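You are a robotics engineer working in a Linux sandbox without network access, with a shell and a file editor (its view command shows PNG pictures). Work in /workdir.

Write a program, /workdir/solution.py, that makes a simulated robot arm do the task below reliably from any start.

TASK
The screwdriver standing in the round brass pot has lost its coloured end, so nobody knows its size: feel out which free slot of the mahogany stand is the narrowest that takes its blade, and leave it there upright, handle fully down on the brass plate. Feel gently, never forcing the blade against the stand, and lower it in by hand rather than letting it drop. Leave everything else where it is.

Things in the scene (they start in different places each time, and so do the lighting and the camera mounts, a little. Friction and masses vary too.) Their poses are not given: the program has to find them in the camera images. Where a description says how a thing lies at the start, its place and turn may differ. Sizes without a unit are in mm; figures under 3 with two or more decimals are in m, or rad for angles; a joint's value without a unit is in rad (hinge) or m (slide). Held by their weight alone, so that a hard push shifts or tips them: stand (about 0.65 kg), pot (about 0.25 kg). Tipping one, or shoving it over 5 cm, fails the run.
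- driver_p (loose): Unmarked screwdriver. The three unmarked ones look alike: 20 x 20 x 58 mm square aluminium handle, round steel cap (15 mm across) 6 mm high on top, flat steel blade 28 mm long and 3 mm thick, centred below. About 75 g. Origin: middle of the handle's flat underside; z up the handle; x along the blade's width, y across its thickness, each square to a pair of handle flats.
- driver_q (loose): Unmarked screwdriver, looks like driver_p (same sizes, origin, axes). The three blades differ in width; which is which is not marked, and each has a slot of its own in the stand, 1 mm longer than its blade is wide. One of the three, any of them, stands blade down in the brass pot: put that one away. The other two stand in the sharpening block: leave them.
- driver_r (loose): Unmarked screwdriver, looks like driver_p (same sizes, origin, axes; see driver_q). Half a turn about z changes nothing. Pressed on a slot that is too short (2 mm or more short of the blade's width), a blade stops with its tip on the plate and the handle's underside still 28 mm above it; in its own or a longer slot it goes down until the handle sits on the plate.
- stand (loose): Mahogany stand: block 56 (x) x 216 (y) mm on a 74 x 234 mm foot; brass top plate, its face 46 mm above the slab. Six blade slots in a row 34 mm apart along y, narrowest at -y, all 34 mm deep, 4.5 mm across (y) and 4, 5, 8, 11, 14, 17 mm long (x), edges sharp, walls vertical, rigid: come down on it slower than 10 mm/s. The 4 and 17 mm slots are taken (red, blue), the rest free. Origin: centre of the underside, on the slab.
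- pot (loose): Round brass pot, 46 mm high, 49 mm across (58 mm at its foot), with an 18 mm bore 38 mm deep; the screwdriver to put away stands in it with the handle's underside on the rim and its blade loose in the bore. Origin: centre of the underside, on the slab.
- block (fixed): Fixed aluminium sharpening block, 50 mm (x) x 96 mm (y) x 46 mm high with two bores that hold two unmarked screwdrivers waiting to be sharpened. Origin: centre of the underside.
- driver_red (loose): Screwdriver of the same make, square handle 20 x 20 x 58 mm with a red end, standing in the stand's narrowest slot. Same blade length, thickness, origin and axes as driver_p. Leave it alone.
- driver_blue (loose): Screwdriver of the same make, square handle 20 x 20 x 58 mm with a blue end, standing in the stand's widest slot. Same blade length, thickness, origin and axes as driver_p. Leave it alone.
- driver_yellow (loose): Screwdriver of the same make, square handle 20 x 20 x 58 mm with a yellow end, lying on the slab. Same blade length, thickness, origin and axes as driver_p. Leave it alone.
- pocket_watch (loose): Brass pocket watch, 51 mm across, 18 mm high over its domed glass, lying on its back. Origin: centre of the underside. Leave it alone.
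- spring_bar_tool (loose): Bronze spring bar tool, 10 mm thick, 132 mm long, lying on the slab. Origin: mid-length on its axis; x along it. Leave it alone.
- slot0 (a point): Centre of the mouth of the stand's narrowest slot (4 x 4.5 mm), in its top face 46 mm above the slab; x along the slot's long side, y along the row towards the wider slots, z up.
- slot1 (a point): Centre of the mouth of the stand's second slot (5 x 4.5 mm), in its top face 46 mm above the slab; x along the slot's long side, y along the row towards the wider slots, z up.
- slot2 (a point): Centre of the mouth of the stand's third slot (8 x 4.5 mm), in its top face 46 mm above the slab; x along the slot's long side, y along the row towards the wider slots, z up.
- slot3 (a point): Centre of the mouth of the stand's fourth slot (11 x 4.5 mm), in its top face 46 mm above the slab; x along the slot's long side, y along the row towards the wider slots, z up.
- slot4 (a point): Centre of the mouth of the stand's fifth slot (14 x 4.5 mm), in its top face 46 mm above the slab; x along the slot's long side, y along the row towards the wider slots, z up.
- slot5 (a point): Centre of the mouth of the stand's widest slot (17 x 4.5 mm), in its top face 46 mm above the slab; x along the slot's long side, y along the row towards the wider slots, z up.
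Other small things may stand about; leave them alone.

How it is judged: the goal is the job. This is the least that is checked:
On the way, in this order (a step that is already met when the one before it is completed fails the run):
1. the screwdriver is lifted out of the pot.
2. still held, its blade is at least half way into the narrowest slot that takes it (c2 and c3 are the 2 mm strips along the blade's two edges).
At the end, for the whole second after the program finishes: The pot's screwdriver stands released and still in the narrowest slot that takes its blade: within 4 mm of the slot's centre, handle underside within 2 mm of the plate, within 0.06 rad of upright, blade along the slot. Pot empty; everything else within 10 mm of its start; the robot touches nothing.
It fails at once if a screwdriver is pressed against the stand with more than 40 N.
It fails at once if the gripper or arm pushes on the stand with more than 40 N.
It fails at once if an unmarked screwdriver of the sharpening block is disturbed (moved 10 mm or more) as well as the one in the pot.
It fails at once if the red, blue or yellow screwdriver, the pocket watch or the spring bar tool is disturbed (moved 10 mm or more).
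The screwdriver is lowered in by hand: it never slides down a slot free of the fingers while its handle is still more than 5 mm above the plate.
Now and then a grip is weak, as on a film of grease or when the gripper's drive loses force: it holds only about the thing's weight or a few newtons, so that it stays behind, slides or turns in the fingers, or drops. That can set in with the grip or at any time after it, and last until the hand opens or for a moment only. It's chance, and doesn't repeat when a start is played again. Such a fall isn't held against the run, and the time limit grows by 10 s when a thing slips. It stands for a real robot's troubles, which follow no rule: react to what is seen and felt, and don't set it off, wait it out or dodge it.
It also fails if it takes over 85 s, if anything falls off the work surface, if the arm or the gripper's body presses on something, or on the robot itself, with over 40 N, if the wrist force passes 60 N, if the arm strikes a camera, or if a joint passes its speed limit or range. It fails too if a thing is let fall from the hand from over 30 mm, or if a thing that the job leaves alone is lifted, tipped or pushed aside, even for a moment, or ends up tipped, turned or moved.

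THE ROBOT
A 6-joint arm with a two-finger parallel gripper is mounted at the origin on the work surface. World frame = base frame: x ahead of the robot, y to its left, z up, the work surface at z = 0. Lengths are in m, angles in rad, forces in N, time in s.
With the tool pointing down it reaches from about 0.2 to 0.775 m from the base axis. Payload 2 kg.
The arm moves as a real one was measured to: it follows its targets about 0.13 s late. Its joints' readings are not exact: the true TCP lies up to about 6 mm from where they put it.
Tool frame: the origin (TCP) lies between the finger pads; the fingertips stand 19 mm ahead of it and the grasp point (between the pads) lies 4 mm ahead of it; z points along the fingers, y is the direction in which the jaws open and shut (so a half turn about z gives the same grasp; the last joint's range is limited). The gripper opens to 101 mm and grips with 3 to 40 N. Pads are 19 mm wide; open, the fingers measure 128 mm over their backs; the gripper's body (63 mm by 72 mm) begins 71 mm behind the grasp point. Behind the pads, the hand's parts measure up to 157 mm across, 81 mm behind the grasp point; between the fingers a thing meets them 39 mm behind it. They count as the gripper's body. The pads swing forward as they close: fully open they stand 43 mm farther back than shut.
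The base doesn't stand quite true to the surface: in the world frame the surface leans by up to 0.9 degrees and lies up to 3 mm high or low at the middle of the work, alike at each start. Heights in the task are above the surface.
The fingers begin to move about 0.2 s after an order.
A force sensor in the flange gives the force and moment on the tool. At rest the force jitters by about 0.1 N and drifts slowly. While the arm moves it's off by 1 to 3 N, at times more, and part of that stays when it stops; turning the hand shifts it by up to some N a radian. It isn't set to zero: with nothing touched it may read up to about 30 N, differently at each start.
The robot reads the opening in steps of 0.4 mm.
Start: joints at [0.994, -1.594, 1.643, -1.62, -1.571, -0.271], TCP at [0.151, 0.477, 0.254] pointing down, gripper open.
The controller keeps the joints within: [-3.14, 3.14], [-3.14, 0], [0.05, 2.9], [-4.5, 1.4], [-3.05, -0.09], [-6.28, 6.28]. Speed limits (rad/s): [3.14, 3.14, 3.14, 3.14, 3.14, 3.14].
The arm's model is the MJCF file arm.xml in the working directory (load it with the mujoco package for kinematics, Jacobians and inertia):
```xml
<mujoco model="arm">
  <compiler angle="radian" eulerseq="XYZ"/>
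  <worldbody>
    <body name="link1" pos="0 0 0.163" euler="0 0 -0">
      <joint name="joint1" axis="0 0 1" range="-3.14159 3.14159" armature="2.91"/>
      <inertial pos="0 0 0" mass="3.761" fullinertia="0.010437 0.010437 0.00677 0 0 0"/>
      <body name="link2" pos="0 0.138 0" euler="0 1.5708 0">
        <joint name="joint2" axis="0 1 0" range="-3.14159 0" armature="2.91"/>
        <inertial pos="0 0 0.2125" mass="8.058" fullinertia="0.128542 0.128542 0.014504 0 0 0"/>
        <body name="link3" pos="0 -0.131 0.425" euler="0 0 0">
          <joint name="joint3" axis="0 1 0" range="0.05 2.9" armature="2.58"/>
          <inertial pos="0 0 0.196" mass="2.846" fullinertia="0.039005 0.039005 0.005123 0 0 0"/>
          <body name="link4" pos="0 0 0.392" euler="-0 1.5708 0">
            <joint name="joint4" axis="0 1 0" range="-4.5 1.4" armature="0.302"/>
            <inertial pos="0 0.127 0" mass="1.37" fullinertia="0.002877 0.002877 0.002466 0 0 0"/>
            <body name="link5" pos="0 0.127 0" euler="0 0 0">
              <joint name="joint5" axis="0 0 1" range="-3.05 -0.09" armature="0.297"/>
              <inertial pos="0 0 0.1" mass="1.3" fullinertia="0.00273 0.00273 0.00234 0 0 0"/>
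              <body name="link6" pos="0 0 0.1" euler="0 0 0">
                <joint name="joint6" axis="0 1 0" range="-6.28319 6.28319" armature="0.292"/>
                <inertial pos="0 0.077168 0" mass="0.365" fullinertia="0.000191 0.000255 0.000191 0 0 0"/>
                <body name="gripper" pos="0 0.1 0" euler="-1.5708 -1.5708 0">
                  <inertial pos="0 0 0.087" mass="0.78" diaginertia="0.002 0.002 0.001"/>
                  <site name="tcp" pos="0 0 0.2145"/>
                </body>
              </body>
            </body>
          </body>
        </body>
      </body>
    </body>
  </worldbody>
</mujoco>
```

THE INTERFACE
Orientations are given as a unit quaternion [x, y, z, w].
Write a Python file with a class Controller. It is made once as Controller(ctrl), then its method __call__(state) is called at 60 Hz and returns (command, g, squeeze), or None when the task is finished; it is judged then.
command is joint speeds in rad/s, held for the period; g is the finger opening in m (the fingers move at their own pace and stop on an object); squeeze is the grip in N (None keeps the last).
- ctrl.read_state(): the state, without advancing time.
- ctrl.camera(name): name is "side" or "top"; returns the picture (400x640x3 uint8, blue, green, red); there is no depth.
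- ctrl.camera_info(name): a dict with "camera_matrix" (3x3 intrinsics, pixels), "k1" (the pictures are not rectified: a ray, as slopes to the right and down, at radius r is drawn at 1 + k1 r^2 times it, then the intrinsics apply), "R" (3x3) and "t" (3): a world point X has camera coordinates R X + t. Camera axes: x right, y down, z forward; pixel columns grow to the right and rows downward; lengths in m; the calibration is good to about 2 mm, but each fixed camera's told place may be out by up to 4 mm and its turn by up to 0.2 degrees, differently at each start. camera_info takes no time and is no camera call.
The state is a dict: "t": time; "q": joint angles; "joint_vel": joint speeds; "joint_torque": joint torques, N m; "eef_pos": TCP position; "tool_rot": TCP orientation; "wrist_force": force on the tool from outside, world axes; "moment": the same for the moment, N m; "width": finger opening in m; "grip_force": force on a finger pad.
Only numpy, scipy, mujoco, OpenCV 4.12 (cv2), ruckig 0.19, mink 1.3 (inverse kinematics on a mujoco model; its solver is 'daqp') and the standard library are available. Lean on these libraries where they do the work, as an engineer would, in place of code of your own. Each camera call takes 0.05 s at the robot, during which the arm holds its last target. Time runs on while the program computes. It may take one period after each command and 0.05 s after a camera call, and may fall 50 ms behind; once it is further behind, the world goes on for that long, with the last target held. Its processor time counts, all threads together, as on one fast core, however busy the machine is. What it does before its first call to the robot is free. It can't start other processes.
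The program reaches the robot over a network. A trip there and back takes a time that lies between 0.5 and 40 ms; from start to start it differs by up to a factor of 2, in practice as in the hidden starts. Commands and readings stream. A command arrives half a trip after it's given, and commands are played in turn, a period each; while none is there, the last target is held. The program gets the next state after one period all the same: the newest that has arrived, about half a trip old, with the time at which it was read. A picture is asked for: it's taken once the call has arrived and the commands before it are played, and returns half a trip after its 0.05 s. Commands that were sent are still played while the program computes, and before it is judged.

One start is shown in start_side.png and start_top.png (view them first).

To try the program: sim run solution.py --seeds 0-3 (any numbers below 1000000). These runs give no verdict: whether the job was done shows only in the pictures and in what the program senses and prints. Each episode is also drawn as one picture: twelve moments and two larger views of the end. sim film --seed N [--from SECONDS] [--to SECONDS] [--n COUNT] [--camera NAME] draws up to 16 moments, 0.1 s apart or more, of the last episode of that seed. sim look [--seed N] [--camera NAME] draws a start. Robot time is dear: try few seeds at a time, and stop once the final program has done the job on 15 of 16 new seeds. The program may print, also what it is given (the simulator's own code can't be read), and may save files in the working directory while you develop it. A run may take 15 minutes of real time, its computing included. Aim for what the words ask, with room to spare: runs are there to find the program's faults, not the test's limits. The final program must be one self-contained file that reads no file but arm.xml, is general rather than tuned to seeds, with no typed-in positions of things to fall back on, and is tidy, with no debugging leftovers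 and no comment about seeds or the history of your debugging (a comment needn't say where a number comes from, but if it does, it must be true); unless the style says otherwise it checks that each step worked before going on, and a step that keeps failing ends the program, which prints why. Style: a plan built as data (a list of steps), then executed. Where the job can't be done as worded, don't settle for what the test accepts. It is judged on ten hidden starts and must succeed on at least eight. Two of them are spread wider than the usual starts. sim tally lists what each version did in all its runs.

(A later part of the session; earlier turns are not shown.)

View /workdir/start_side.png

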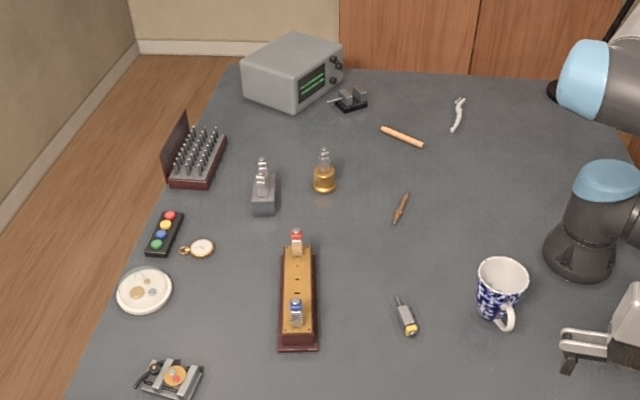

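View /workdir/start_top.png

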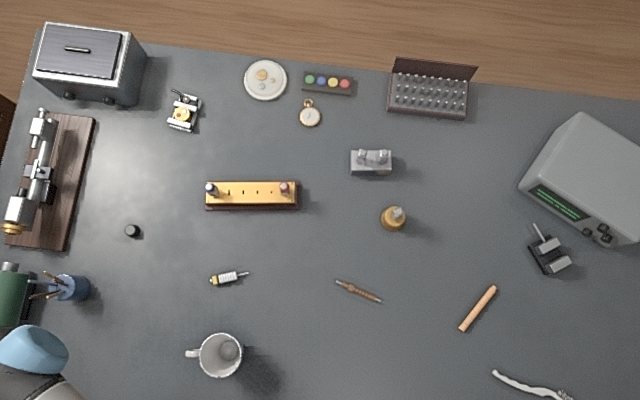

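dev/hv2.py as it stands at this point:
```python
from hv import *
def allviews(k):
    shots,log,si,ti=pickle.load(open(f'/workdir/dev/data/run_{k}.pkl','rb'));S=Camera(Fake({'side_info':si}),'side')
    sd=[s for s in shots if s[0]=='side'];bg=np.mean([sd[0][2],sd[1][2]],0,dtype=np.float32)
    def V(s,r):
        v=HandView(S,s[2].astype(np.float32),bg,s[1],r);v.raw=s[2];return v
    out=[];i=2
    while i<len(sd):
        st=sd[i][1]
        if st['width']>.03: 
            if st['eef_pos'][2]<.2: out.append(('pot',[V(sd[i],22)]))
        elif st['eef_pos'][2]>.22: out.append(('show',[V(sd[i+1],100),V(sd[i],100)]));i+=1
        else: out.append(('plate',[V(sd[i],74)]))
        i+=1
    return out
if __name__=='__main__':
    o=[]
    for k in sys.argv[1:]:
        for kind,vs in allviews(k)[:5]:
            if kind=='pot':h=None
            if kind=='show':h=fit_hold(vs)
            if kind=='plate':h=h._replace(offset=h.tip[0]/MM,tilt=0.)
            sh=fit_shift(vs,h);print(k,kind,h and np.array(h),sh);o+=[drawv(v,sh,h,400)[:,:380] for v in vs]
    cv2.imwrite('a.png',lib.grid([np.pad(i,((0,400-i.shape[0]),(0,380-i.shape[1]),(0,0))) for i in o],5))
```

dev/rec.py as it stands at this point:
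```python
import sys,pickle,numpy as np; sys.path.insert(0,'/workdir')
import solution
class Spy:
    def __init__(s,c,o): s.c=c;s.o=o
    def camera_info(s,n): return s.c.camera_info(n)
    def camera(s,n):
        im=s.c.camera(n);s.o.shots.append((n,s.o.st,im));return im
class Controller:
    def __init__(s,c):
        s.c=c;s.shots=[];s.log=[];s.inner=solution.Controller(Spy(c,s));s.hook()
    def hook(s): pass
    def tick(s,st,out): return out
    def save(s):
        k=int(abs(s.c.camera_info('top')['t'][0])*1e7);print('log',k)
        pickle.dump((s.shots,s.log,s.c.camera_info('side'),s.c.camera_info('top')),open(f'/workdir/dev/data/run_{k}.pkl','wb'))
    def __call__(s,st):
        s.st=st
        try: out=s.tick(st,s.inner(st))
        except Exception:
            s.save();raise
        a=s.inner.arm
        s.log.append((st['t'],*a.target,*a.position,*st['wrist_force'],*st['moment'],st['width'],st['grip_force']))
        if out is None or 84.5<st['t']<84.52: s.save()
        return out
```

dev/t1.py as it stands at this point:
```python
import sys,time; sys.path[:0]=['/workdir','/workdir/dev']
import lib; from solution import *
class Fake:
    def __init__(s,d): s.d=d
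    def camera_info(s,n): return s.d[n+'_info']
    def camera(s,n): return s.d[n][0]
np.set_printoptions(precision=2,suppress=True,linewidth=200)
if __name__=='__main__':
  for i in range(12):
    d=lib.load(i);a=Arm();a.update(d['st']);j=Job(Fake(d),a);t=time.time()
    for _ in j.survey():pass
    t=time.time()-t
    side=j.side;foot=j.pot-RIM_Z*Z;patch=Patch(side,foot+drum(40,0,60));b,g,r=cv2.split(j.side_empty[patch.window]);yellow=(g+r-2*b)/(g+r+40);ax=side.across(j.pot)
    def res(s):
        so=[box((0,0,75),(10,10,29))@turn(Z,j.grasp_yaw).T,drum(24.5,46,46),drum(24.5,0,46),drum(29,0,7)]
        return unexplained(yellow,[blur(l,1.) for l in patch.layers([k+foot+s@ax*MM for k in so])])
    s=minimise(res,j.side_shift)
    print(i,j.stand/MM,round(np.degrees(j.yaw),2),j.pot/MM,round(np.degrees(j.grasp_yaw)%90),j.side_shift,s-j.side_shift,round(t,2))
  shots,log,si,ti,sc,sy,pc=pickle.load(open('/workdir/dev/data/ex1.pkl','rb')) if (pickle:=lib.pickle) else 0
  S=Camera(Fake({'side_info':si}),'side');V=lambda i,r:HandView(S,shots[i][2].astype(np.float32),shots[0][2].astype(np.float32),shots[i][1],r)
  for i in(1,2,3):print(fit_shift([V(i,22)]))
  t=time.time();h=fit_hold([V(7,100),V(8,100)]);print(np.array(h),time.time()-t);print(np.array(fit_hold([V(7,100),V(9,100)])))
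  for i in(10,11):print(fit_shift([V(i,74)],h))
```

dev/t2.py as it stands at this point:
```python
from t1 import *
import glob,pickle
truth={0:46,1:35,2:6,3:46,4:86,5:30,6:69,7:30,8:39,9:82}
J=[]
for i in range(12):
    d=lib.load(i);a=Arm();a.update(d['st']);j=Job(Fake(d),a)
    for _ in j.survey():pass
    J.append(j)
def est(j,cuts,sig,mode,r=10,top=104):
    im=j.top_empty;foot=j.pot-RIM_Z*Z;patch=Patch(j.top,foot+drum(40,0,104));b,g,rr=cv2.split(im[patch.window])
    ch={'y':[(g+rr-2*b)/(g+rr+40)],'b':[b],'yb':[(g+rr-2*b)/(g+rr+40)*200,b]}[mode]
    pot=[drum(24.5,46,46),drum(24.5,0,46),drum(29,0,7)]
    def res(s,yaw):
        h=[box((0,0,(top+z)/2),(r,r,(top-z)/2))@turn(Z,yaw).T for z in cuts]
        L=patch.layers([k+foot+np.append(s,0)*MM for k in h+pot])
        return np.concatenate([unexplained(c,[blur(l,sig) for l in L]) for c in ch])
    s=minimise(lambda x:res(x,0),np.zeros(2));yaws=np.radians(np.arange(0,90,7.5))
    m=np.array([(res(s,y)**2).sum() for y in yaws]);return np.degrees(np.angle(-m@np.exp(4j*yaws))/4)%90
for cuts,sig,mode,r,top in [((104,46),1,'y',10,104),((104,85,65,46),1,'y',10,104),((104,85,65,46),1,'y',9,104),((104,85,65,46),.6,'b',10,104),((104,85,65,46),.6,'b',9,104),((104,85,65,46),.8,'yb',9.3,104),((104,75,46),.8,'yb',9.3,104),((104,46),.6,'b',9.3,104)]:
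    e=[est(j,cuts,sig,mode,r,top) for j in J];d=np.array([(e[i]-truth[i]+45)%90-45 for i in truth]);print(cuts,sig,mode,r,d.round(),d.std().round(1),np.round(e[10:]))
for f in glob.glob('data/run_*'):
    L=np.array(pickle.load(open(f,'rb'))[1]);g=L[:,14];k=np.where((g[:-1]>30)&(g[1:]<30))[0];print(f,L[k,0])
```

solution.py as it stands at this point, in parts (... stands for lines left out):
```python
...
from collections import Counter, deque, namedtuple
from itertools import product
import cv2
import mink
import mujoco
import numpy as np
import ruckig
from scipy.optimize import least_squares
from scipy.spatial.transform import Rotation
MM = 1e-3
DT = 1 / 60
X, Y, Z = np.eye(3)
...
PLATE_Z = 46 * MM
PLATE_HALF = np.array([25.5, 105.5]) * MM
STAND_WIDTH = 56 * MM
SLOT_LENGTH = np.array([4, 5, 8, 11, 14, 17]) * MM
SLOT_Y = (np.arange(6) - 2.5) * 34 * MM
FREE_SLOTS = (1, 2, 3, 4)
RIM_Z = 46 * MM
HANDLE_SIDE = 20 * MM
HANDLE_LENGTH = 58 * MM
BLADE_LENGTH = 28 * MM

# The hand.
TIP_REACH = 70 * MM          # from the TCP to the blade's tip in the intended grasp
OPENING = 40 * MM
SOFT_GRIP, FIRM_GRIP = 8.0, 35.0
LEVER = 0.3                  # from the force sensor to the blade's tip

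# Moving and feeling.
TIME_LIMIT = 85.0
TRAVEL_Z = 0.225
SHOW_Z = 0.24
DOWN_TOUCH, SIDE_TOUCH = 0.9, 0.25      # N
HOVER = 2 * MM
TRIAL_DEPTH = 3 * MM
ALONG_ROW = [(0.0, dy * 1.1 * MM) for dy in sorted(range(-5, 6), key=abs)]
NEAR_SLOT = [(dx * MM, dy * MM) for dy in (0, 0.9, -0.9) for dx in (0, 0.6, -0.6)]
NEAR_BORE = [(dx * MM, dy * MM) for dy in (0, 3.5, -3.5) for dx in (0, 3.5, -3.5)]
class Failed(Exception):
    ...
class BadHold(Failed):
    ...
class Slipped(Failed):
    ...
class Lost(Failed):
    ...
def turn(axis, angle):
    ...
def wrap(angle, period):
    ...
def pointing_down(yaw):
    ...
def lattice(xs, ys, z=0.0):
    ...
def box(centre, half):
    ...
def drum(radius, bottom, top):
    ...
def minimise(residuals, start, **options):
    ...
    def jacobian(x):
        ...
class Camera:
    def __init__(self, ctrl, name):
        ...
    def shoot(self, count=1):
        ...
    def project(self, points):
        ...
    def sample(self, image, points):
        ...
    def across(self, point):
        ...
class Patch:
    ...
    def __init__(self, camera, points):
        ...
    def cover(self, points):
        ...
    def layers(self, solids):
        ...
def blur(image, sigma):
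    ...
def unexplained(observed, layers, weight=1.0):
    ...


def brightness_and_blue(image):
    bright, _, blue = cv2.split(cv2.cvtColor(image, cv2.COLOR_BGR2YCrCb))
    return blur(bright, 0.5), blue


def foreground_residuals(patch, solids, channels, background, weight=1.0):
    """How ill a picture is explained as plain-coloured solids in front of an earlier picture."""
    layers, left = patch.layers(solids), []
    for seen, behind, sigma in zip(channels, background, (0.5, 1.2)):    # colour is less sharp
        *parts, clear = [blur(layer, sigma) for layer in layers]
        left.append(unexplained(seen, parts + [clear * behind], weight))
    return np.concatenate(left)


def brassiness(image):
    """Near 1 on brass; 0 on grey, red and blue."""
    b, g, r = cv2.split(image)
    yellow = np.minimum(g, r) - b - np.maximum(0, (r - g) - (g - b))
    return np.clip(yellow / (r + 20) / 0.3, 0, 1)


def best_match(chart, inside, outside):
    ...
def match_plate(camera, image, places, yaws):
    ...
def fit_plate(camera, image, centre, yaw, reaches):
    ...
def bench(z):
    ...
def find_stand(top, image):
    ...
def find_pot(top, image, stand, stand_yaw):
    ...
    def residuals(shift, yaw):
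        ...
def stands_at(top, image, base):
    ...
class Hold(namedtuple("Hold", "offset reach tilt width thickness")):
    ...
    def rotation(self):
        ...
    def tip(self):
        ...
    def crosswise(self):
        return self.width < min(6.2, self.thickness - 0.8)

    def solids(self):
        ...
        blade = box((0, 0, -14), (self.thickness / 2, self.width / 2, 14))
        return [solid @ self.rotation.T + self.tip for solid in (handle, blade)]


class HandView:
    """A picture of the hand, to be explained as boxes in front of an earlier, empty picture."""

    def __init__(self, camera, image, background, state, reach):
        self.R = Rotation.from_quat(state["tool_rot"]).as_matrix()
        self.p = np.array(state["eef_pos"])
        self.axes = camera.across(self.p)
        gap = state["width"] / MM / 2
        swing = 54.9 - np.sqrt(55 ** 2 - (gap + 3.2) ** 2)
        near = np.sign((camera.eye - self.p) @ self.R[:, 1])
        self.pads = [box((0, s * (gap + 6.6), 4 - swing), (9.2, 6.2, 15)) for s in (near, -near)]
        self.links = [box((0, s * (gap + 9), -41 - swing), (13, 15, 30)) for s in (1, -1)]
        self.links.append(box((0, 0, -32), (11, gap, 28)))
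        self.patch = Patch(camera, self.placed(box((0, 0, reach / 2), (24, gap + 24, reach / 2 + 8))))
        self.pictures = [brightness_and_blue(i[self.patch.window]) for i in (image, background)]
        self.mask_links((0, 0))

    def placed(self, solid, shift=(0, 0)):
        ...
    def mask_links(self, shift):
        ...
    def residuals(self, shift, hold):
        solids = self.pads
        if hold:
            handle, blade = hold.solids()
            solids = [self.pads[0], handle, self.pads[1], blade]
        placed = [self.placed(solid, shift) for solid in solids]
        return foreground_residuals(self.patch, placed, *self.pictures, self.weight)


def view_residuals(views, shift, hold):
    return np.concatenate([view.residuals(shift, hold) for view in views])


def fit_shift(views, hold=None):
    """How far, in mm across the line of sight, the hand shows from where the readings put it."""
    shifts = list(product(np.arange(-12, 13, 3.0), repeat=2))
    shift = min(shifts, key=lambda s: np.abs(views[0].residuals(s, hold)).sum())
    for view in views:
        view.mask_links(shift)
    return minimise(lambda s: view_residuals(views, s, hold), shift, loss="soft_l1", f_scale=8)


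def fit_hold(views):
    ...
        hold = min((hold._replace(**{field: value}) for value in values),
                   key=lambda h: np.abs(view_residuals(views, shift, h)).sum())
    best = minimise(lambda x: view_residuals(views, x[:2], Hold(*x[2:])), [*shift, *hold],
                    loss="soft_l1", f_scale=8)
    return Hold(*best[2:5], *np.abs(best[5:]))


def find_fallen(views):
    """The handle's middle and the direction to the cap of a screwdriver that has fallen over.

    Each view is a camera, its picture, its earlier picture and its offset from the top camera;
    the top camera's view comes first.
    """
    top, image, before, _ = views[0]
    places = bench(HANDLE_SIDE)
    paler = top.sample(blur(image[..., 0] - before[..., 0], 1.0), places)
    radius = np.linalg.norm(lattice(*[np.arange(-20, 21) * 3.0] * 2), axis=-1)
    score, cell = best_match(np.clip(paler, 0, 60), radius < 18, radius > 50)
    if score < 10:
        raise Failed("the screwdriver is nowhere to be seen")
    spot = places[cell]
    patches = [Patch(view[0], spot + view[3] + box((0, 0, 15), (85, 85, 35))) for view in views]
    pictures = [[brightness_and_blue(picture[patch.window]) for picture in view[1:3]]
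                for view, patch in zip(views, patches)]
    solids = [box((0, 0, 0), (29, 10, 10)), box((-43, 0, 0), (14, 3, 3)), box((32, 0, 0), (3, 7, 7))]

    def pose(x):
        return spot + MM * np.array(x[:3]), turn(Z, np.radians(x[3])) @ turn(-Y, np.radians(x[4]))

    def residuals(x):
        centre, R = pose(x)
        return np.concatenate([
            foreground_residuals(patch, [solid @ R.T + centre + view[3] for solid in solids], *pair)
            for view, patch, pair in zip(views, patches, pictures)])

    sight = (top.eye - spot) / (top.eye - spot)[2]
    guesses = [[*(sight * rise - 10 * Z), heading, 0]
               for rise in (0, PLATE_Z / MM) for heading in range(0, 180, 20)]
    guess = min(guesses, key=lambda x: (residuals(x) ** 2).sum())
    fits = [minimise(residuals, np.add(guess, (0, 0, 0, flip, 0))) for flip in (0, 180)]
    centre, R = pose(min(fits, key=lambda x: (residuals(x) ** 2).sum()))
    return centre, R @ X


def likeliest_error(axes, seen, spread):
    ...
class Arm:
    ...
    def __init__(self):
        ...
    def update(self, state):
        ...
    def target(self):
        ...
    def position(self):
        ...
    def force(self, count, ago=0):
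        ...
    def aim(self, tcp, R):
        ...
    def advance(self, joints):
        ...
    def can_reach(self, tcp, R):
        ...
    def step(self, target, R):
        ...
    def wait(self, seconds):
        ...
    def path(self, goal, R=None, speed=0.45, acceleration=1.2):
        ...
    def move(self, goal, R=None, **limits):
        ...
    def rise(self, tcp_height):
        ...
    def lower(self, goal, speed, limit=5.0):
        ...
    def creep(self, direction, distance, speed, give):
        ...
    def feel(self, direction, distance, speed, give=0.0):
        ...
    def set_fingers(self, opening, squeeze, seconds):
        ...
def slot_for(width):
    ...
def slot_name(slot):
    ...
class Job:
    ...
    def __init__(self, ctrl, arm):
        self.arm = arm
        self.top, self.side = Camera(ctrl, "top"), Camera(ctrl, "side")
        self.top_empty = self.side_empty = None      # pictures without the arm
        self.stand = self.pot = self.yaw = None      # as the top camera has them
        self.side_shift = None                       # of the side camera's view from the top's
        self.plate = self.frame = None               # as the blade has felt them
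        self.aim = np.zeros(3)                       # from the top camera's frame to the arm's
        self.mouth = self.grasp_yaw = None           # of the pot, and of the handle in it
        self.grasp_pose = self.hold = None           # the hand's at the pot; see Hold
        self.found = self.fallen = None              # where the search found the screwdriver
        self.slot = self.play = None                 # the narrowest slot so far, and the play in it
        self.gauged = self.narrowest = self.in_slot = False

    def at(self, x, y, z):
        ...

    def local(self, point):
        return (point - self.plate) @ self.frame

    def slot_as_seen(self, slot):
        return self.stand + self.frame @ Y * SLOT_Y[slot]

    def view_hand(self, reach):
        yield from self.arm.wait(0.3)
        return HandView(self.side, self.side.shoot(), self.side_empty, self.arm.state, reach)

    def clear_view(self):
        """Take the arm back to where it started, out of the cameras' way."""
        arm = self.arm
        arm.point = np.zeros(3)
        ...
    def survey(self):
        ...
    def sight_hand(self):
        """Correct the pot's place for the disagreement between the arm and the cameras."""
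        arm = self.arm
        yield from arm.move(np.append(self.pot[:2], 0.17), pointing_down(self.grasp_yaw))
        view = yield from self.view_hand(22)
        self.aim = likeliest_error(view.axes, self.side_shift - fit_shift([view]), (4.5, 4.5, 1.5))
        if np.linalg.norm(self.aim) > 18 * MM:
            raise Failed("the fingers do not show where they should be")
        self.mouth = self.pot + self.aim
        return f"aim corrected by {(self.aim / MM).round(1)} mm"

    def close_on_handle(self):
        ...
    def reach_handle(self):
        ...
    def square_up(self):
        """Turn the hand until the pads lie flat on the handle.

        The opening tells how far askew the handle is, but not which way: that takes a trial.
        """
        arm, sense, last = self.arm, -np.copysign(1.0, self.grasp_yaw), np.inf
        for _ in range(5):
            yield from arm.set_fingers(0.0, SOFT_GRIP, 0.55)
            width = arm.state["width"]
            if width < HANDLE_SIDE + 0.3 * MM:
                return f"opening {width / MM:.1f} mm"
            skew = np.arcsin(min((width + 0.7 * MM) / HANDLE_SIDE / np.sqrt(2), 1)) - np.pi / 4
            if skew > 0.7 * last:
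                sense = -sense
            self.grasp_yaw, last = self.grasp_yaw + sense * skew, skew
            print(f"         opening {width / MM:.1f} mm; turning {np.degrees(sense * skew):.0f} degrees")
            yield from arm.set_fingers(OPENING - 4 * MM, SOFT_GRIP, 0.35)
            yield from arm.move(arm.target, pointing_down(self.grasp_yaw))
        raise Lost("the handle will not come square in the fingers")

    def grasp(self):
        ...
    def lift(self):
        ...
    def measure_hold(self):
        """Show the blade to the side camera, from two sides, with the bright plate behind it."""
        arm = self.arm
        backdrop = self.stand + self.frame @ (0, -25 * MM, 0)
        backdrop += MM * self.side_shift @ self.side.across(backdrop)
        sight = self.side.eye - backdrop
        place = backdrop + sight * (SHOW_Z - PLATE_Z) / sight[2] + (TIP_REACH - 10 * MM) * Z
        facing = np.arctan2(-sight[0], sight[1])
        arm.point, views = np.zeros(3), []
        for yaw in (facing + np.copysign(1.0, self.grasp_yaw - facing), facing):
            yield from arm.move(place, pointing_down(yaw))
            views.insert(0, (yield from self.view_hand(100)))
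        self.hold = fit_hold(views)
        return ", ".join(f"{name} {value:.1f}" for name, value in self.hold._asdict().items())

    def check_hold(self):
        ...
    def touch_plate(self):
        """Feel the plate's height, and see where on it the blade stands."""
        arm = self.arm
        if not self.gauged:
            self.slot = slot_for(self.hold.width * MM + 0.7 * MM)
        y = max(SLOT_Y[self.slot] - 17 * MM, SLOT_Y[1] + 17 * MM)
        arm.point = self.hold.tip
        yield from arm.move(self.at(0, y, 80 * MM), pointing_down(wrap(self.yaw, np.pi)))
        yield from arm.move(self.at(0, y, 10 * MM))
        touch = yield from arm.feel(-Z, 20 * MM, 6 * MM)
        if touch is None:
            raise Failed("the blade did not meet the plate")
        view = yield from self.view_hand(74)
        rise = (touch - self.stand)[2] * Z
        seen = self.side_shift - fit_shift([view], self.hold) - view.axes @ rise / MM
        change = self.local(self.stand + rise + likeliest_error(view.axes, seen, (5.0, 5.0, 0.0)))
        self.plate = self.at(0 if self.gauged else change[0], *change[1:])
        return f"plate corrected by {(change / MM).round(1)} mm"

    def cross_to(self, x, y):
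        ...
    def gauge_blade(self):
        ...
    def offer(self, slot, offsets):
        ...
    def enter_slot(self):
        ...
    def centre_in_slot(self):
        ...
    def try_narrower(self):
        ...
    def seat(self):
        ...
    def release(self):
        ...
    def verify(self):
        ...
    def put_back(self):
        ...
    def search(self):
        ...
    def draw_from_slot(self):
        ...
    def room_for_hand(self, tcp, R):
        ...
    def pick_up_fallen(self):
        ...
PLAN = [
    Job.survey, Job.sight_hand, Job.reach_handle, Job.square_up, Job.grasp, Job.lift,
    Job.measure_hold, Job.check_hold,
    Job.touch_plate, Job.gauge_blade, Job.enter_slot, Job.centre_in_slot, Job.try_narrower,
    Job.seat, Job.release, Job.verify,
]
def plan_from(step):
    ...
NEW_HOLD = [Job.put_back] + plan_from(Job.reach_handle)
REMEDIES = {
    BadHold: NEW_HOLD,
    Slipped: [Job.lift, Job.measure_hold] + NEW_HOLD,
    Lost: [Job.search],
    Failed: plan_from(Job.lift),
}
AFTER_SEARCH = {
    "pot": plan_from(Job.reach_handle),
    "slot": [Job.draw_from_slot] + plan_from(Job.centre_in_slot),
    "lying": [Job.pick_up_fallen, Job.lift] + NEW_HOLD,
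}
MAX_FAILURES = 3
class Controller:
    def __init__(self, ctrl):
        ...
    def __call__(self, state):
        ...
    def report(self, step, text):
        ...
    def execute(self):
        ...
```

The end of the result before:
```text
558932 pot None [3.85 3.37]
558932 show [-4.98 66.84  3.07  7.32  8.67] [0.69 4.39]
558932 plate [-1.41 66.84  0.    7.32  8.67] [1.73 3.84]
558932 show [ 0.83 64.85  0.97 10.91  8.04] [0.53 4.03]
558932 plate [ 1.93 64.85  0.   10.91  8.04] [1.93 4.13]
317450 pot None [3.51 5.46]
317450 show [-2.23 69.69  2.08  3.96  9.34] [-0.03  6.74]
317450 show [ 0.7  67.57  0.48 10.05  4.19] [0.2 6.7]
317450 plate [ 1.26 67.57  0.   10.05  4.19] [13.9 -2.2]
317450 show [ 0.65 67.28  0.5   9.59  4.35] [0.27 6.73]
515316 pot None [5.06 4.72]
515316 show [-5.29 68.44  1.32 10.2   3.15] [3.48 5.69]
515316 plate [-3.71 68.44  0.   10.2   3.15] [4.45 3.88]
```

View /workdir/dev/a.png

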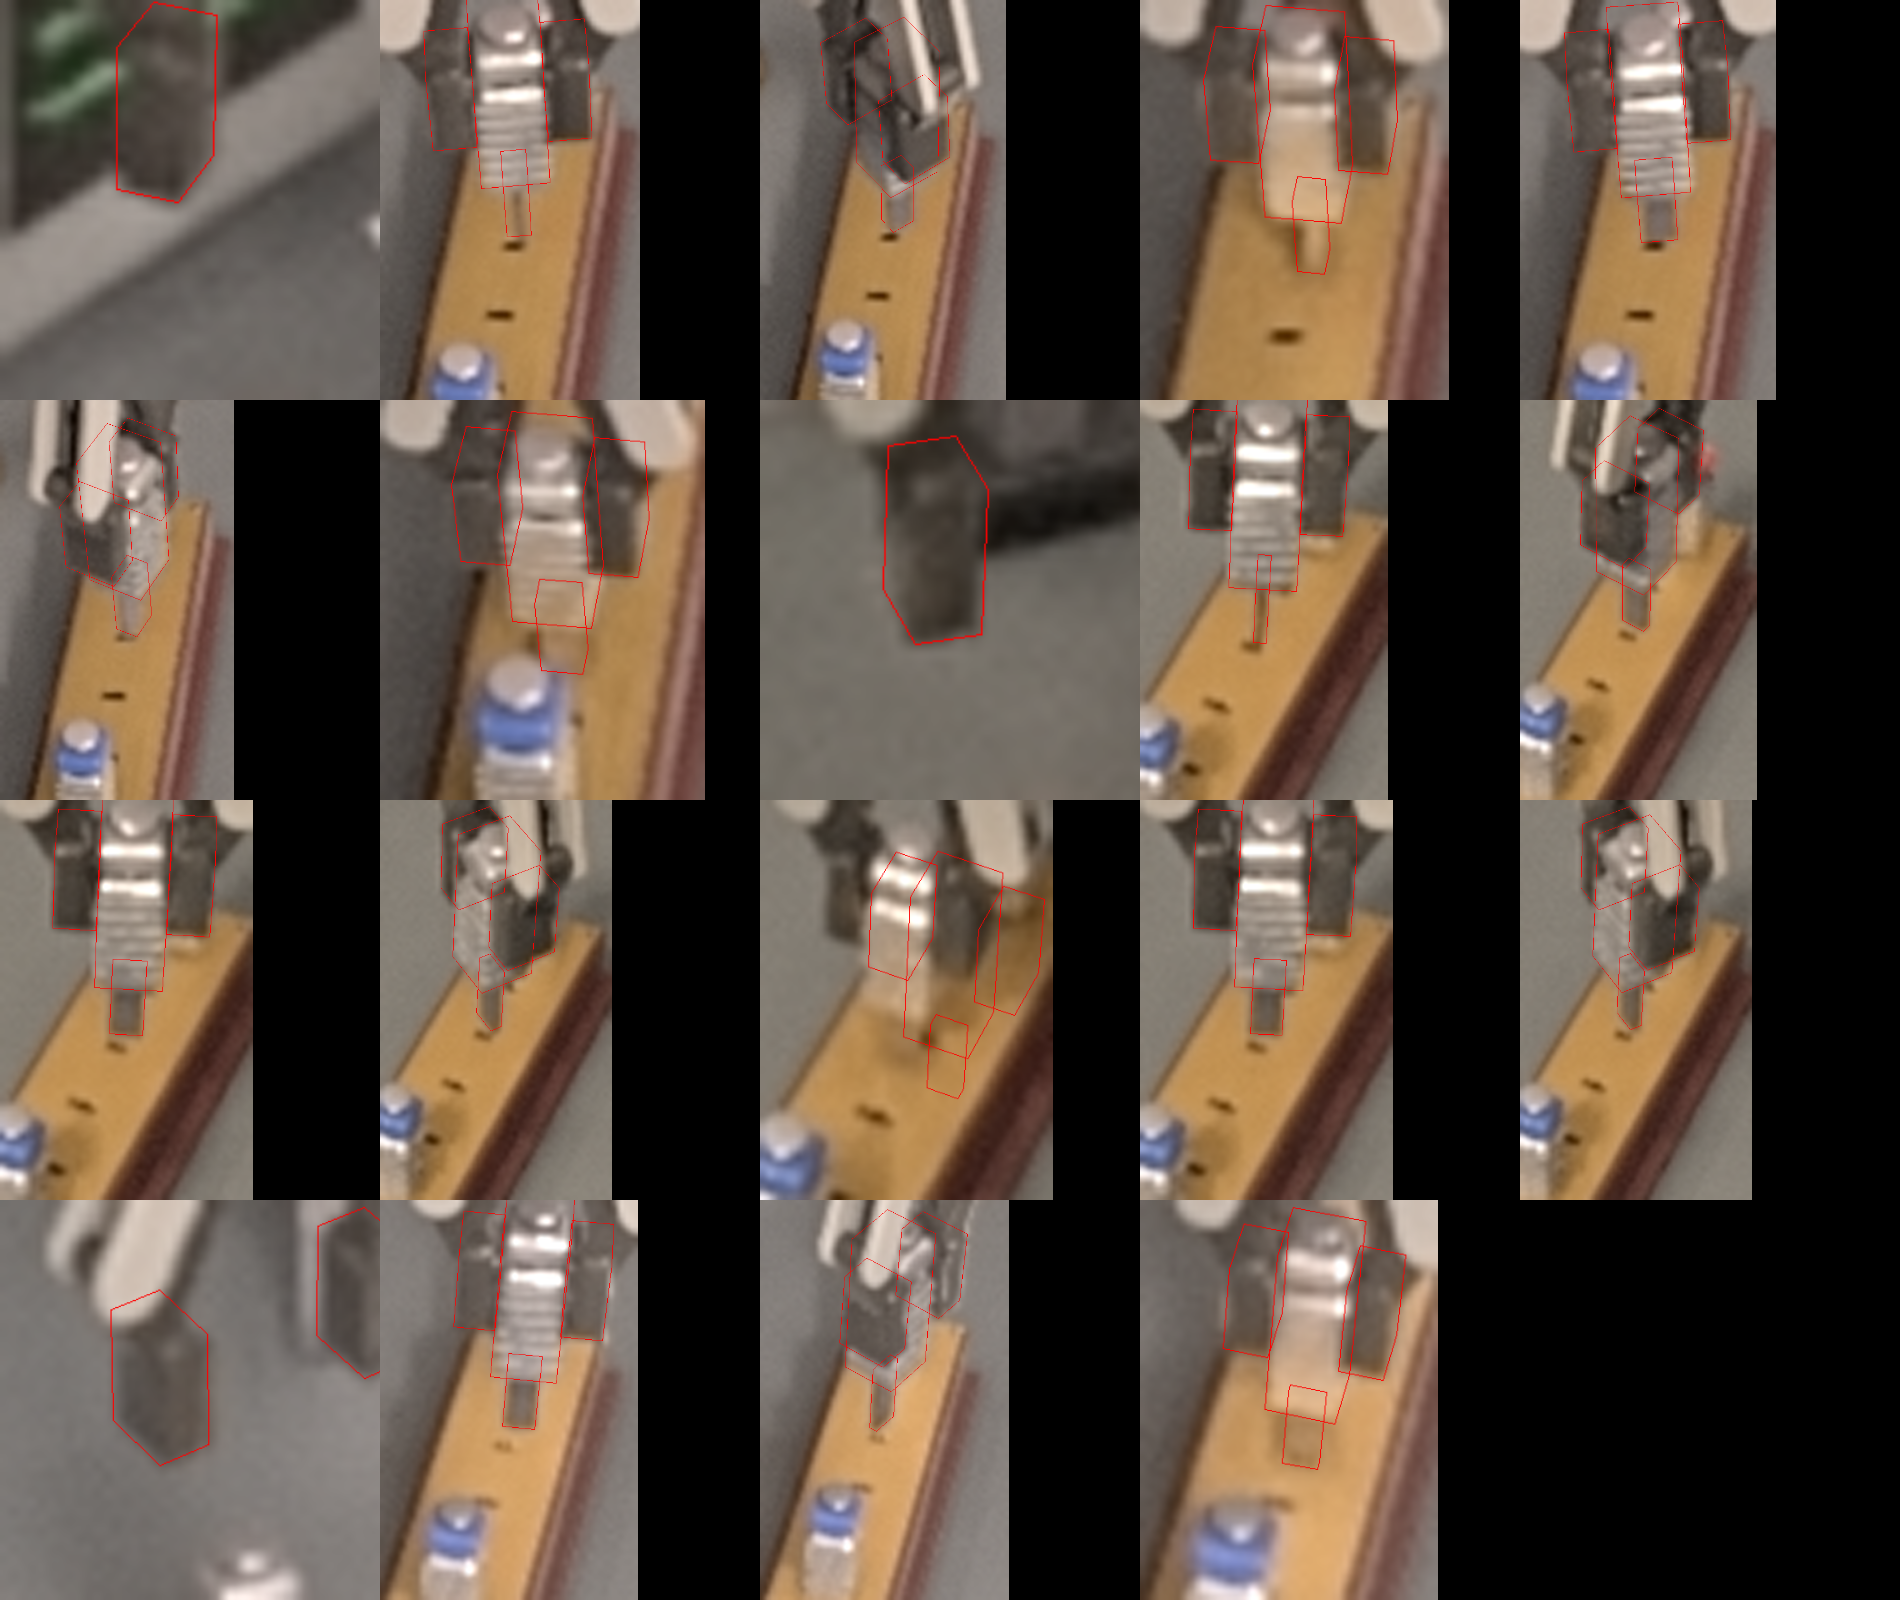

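```bash
cd /workdir; python - <<'E'
s=open('solution.py').read()
def rep(a,b):
    global s
    assert s.count(a)==1,(s.count(a),a)
    s=s.replace(a,b)
def between(a,b,new):
    global s
    i=s.index(a);j=s.index(b,i) if b else len(s)
    s=s[:i]+new+s[j:]
between('def foreground_residuals','def brassiness','''def foreground_residuals(patch, solids, channels, background, weight=1.0, all_grey=True):
    """How ill a picture is explained as plain solids in front of an earlier picture."""
    *parts, clear = patch.layers(solids)
    left = []
    for seen, behind, sigma, layers in zip(channels, background, (BRIGHTNESS_BLUR, COLOUR_BLUR),
                                           (parts, [1 - clear] if all_grey else parts)):
        layers = [blur(layer, sigma) for layer in layers] + [blur(clear, sigma) * behind]
        left.append(unexplained(seen, layers, weight))
    return np.concatenate(left)


''')
rep('''# Moving and feeling.''','''# The cameras draw colour less sharply than brightness.
BRIGHTNESS_BLUR, COLOUR_BLUR = 0.5, 1.2      # px

# Moving and feeling.''')
rep('''        return foreground_residuals(self.patch, placed, *self.pictures, self.weight)''','''        return foreground_residuals(self.patch, placed, *self.pictures, self.weight, self.all_grey)''')
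rep('''    def __init__(self, camera, image, background, state, reach):
''','''    def __init__(self, camera, image, background, state, reach, all_grey=True):
        self.all_grey = all_grey
''')
between('def fit_shift','def find_fallen','''def fit_shift(views, hold=None, guess=(0, 0), spread=12):
    """How far, in mm across the line of sight, the hand shows from where the readings put it."""
    shifts = np.add(guess, list(product(np.arange(-spread, spread + 1, 2.0), repeat=2)))
    shift = min(shifts, key=lambda s: np.abs(views[0].residuals(s, hold)).sum())
    for view in views:
        view.mask_links(shift)
    return minimise(lambda s: view_residuals(views, s, hold), shift, loss="soft_l1", f_scale=8)


def fit_hold(views, guess):
    """The hand's shift and how the screwdriver sits in it, from two turns of the wrist."""
    hold = Hold(0.0, TIP_REACH / MM, 0.0, 6.0, 6.0)
    shift = fit_shift(views, hold, guess, 6)
    for field, values in (("reach", np.arange(55, 106, 3.0)), ("tilt", np.arange(-40, 41, 5.0)),
                          ("offset", np.arange(-8, 9, 2.0))):
        hold = min((hold._replace(**{field: value}) for value in values),
                   key=lambda h: np.abs(view_residuals(views, shift, h)).sum())
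    best = minimise(lambda x: view_residuals(views, x[:2], Hold(*x[2:])), [*shift, *hold],
                    loss="soft_l1", f_scale=8)
    return best[:2], Hold(*best[2:5], *np.abs(best[5:]))


''')
open('solution.py','w').write(s)
E
cd dev; cat > ev.py <<'E'
from hv2 import *
import glob,solution
from multiprocessing import Pool
ks=[f[9:-4] for f in sorted(glob.glob('data/run_*'))]
def one(a):
    k,bb,cb=a;solution.BRIGHTNESS_BLUR=bb;solution.COLOUR_BLUR=cb;out=[]
    for kind,vs in allviews(k)[:5]:
        if kind=='pot':g=fit_shift(vs);p=g
        if kind=='show':g,h=fit_hold(vs,p);out.append(['show',k,*h,h.tip[0]/MM,*(g-p),sum((v.residuals(g,h)**2).sum() for v in vs)/1e4])
        if kind=='plate':
            h=h._replace(offset=h.tip[0]/MM,tilt=0.);vs[0].all_grey=False;out.append(['plate',k,*(fit_shift(vs,h,g,2)-g)])
    return out
if __name__=='__main__':
  for bb,cb in eval(sys.argv[1]):
    R=sum(Pool(4).map(one,[(k,bb,cb) for k in ks]),[]);A=np.array([r[2:] for r in R if r[0]=='show']);P=np.array([r[2:] for r in R if r[0]=='plate'])
    c=A[:,3]<A[:,4];print(bb,cb,'cost',A[:,-1].sum().round(),'tilt',A[:,2].mean().round(2),A[:,2].std().round(2));print(' cross',A[c,3:5].T);print(' along',A[~c,3:5].T);print(' show-pot',A[:,6:8].min(0),A[:,6:8].max(0),'plate-show',P.min(0),P.max(0))
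E
OMP_NUM_THREADS=1 python ev.py "[(.5,1.2),(.5,1.6),(.7,1.6),(.5,2.0)]"
```

```text
0.5 1.2 cost 948.0 tilt 1.09 1.03
 cross [[ 3.57  3.79  4.13  3.41  4.48]
 [ 8.65  8.39  9.3   8.59 11.06]]
 along [[ 9.13  9.31  9.74  9.69  9.59  9.94  9.44  9.5   8.88  9.67 10.17  9.19 10.64 10.3   9.65  9.82]
 [ 5.96  2.96  3.69  3.78  3.73  4.16  4.25  3.11  3.47  3.49  3.02  2.51  6.97  3.35  2.89  2.86]]
 show-pot [-4.1  -1.09] [-0.65  4.46] plate-show [-0.2  -1.87] [1.81 0.1 ]
0.5 1.6 cost 940.0 tilt 1.12 1.04
 cross [[ 3.58  3.82  4.2   3.46  4.56]
 [ 8.62  8.37  9.26  8.59 11.01]]
 along [[ 9.06  9.31  9.68  9.62  9.58 10.    9.45  9.54  9.22  9.67 10.15  9.18 10.64 10.31  9.64  9.8 ]
 [ 5.95  2.98  3.79  3.9   3.72  4.11  4.27  3.13  3.18  3.51  3.04  2.6   7.04  3.53  2.88  2.91]]
 show-pot [-4.1  -1.09] [-0.66  4.46] plate-show [-0.2  -1.87] [1.81 0.09]
0.7 1.6 cost 908.0 tilt 1.31 1.1
 cross [[3.14 3.27 4.07 3.11 4.02]
 [8.43 8.71 9.19 8.69 9.89]]
 along [[ 9.04  9.18 10.09 10.01  9.5   9.83  9.54  9.41  8.99  9.62 10.08  8.99 10.76 10.46  9.59  9.77]
 [ 6.21  3.    4.43  4.7   3.91  4.37  4.35  3.06  3.24  3.44  2.89  2.84  6.98  3.81  2.94  2.91]]
 show-pot [-4.17 -1.18] [-0.57  4.48] plate-show [-0.11 -1.8 ] [1.79 0.04]
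0.5 2.0 cost 936.0 tilt 1.16 1.06
 cross [[ 3.61  3.89  4.28  3.5   4.7 ]
 [ 8.59  8.28  9.22  8.58 10.92]]
 along [[ 9.05  9.31  9.72  9.65  9.59 10.03  9.46  9.57  8.86  9.67 10.17  9.18 10.61 10.39  9.65  9.8 ]
 [ 6.08  3.06  3.88  4.03  3.79  4.18  4.32  3.18  3.48  3.52  3.06  2.65  7.53  3.92  2.9   2.96]]
 show-pot [-4.1  -1.09] [-0.66  4.46] plate-show [-0.2  -1.86] [1.81 0.07]
```

```bash
cd /workdir; python - <<'E'
s=open('solution.py').read()
def rep(a,b):
    global s
    assert s.count(a)==1,(s.count(a),a)
    s=s.replace(a,b)
rep("= 0.5, 1.2      # px","= 0.7, 1.6      # px")
rep("min(6.2, self.thickness - 0.8)","min(5.3, self.thickness - 0.8)")
rep('''    def view_hand(self, reach):
        yield from self.arm.wait(0.3)
        return HandView(self.side, self.side.shoot(), self.side_empty, self.arm.state, reach)''','''    def view_hand(self, reach, all_grey=True):
        yield from self.arm.wait(0.3)
        image = self.side.shoot()
        return HandView(self.side, image, self.side_empty, self.arm.state, reach, all_grey)''')
rep('''        self.aim = likeliest_error(view.axes, self.side_shift - fit_shift([view]), (4.5, 4.5, 1.5))''','''        self.hand_shift = fit_shift([view])
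        self.aim = likeliest_error(view.axes, self.side_shift - self.hand_shift, (4.0, 4.0, 2.2))''')
rep('''        self.hold = fit_hold(views)''','''        self.hand_shift, self.hold = fit_hold(views, self.hand_shift)''')
rep('''        view = yield from self.view_hand(74)
''','''        view = yield from self.view_hand(74, all_grey=False)     # the handle mirrors the brass
        shift = fit_shift([view], self.hold, self.hand_shift, 2)
''')
rep("self.side_shift - fit_shift([view], self.hold) - view","self.side_shift - shift - view")
rep('''        self.plate = self.frame = None ''','''        self.hand_shift = None                       # see fit_shift
        self.plate = self.frame = None ''')
rep("self.arm, -np.copysign(1.0, self.grasp_yaw), np.inf","self.arm, -1, np.inf")
open('solution.py','w').write(s)
E
sim run dev/rec.py --seeds 4321 | cut -c1-150;  for s in 70001 250002 612345 987654; do sim run dev/rec.py --seeds $s | cut -c1-150; done
```

```text
seed 4321: ran (55.88 s, 0.56 s of it while the program computed)
  peaks (forces smoothed over 0.04 s; joint_speed as a share of its limit): {'wrist_N': 5.63, 'joint_speed': 0.57}
  printed:
      0.0 s  survey: stand at [0.491 0.088], pot at [ 0.5   -0.259]
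      3.1 s  sight_hand: aim corrected by [ 3.   3.9 -1.7] mm
      4.7 s  reach_handle: the fingers are round the handle
      5.2 s  square_up: opening 19.7 mm
      5.5 s  grasp: the fingers closed to 19.0 mm with 38 N
      6.9 s  lift: still in the fingers
     10.1 s  measure_hold: offset -0.8, reach 68.5, tilt 2.2, width 3.2, thickness 9.5
     10.4 s  check_hold: FAILED, the blade lies across the jaws; a finger would meet the next handle
     15.7 s  put_back: it stands in the pot
     18.5 s  reach_handle: the fingers are round the handle
     19.1 s  square_up: opening 19.7 mm
     19.4 s  grasp: the fingers closed to 19.0 mm with 37 N
     20.7 s  lift: still in the fingers
     23.9 s  measure_hold: offset 0.9, reach 66.3, tilt 0.6, width 10.1, thickness 4.2
     24.1 s  check_hold: the blade lies along the jaws
     27.9 s  touch_plate: plate corrected by [-0.8  5.9  1. ] mm
     35.3 s  gauge_blade: the blade feels 9.9 mm wide
     37.8 s  enter_slot: the 11 mm slot takes the blade
     41.5 s  centre_in_slot: 1.1 mm of play along the 11 mm slot
     44.1 s  try_narrower: no free slot narrower than the 11 mm slot takes it
     50.8 s  seat: handle on the plate, blade 27.6 mm deep
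     52.0 s  release: hand clear
     54.4 s  verify: the screwdriver stands in the 11 mm slot
    log 317450
seed 4321 drawn, picture: /workdir/pics/film_29_4321.png
1 run
seed 70001: ran (43.54 s, 0.38 s of it while the program computed)
  peaks (forces smoothed over 0.04 s; joint_speed as a share of its limit): {'wrist_N': 4.13, 'joint_speed': 0.56}
  printed:
      0.0 s  survey: stand at [0.574 0.166], pot at [ 0.66  -0.228]
      3.2 s  sight_hand: aim corrected by [-0.4  1.6 -0.8] mm
      4.8 s  reach_handle: the fingers are round the handle
             opening 20.7 mm; turning -4 degrees
      6.6 s  square_up: opening 19.7 mm
      6.9 s  grasp: the fingers closed to 19.0 mm with 37 N
      8.2 s  lift: still in the fingers
     11.5 s  measure_hold: offset 0.5, reach 68.7, tilt 1.7, width 9.9, thickness 4.1
     11.8 s  check_hold: the blade lies along the jaws
     15.8 s  touch_plate: plate corrected by [-2.6  4.2 -0.6] mm
     23.1 s  gauge_blade: the blade feels 9.9 mm wide
     25.6 s  enter_slot: the 11 mm slot takes the blade
     29.1 s  centre_in_slot: 1.2 mm of play along the 11 mm slot
     31.8 s  try_narrower: no free slot narrower than the 11 mm slot takes it
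     38.5 s  seat: handle on the plate, blade 27.6 mm deep
     39.6 s  release: hand clear
     42.1 s  verify: the screwdriver stands in the 11 mm slot
    log 553271
seed 70001 drawn, picture: /workdir/pics/film_30_70001.png
1 run
seed 250002: ran (43.38 s, 0.32 s of it while the program computed)
  peaks (forces smoothed over 0.04 s; joint_speed as a share of its limit): {'wrist_N': 3.69, 'joint_speed': 0.62}
  printed:
      0.0 s  survey: stand at [0.522 0.109], pot at [ 0.473 -0.193]
      2.9 s  sight_hand: aim corrected by [ 0.5 -1.6  0.7] mm
      4.5 s  reach_handle: the fingers are round the handle
      5.0 s  square_up: opening 20.0 mm
      5.3 s  grasp: the fingers closed to 19.3 mm with 38 N
      6.6 s  lift: still in the fingers
      9.7 s  measure_hold: offset -0.5, reach 65.5, tilt 1.8, width 11.4, thickness 4.6
     10.0 s  check_hold: the blade lies along the jaws
     13.1 s  touch_plate: plate corrected by [-2.3  4.   4.5] mm
     20.7 s  gauge_blade: the blade feels 9.9 mm wide
     25.9 s  enter_slot: the 11 mm slot takes the blade
     29.1 s  centre_in_slot: 1.1 mm of play along the 11 mm slot
     31.8 s  try_narrower: no free slot narrower than the 11 mm slot takes it
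     38.4 s  seat: handle on the plate, blade 27.5 mm deep
     39.6 s  release: hand clear
     42.0 s  verify: the screwdriver stands in the 11 mm slot
    log 368758
seed 250002 drawn, picture: /workdir/pics/film_31_250002.png
1 run
seed 612345: ran (57.12 s, 0.58 s of it while the program computed)
  peaks (forces smoothed over 0.04 s; joint_speed as a share of its limit): {'wrist_N': 4.49, 'joint_speed': 0.57}
  printed:
      0.0 s  survey: stand at [0.49  0.068], pot at [ 0.448 -0.38 ]
      3.3 s  sight_hand: aim corrected by [ 3.5  0.  -0. ] mm
      4.9 s  reach_handle: the fingers are round the handle
      5.4 s  square_up: opening 19.7 mm
      5.7 s  grasp: the fingers closed to 19.0 mm with 37 N
      7.0 s  lift: still in the fingers
     10.5 s  measure_hold: offset -4.0, reach 70.4, tilt 2.1, width 3.6, thickness 10.1
     10.8 s  check_hold: FAILED, the blade lies across the jaws; a finger would meet the next handle
     16.5 s  put_back: it stands in the pot
     19.4 s  reach_handle: the fingers are round the handle
     19.9 s  square_up: opening 19.7 mm
     20.2 s  grasp: the fingers closed to 19.0 mm with 38 N
     21.5 s  lift: still in the fingers
     25.0 s  measure_hold: offset -0.7, reach 68.9, tilt 1.3, width 10.5, thickness 3.6
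     25.3 s  check_hold: the blade lies along the jaws
     29.0 s  touch_plate: plate corrected by [-0.5  3.1  1.2] mm
     36.5 s  gauge_blade: the blade feels 9.9 mm wide
     39.5 s  enter_slot: the 11 mm slot takes the blade
     42.7 s  centre_in_slot: 1.1 mm of play along the 11 mm slot
     45.4 s  try_narrower: no free slot narrower than the 11 mm slot takes it
     52.0 s  seat: handle on the plate, blade 27.7 mm deep
     53.2 s  release: hand clear
     55.7 s  verify: the screwdriver stands in the 11 mm slot
    log 135822
seed 612345 drawn, picture: /workdir/pics/film_32_612345.png
1 run
seed 987654: ran (55.92 s, 0.61 s of it while the program computed)
  peaks (forces smoothed over 0.04 s; joint_speed as a share of its limit): {'wrist_N': 4.42, 'joint_speed': 0.57}
  printed:
      0.0 s  survey: stand at [0.55  0.084], pot at [ 0.534 -0.26 ]
      3.1 s  sight_hand: aim corrected by [ 3.1  2.4 -1. ] mm
      4.7 s  reach_handle: the fingers are round the handle
      5.2 s  square_up: opening 19.7 mm
      5.5 s  grasp: the fingers closed to 19.0 mm with 39 N
      6.9 s  lift: still in the fingers
     10.1 s  measure_hold: offset 1.5, reach 68.4, tilt -0.3, width 3.8, thickness 7.9
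     10.3 s  check_hold: FAILED, the blade lies across the jaws; a finger would meet the next handle
     15.6 s  put_back: it stands in the pot
     18.5 s  reach_handle: the fingers are round the handle
     19.0 s  square_up: opening 19.7 mm
     19.3 s  grasp: the fingers closed to 19.0 mm with 38 N
     20.6 s  lift: still in the fingers
     23.8 s  measure_hold: offset 0.6, reach 71.1, tilt 0.4, width 9.8, thickness 4.5
     24.1 s  check_hold: the blade lies along the jaws
     28.1 s  touch_plate: plate corrected by [ 0.6  4.5 -0.3] mm
     35.4 s  gauge_blade: the blade feels 9.9 mm wide
     37.9 s  enter_slot: the 11 mm slot takes the blade
     41.5 s  centre_in_slot: 1.1 mm of play along the 11 mm slot
     44.1 s  try_narrower: no free slot narrower than the 11 mm slot takes it
     50.8 s  seat: handle on the plate, blade 27.6 mm deep
     52.0 s  release: hand clear
     54.5 s  verify: the screwdriver stands in the 11 mm slot
    log 375324
seed 987654 drawn, picture: /workdir/pics/film_33_987654.png
1 run
```

```bash
cd /workdir/dev; cat > v5.py <<'E'
from t1 import *
P=[(385,175),(880,134),(1403,162),(1803,127),(331,463),(818,438),(1310,452),(1827,536),(393,862),(891,902),(1306,831),(1809,833)]
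o=[]
for i in range(12):
    d=lib.load(i);T=lib.Cam(d['top_info']);p=np.array([P[i][0]%480/1.5+150,P[i][1]%360/1.5+80]);c=T.plane(p,.04).round(3)
    C=Camera(Fake(d),'top');L=lattice(np.arange(40,-40,-.25)*MM,np.arange(60,-60,-.25)*MM,.104)+c*[1,1,0]
    im=C.sample(np.mean(d['top'],0,dtype=np.float32),L).clip(0,255).astype(np.uint8);cv2.putText(im,f'{i} {c[:2]}',(5,20),0,.6,(0,255,255),2);o.append(im)
cv2.imwrite('a.png',lib.grid(o,4))
E
python v5.py
```

View /workdir/dev/a.png

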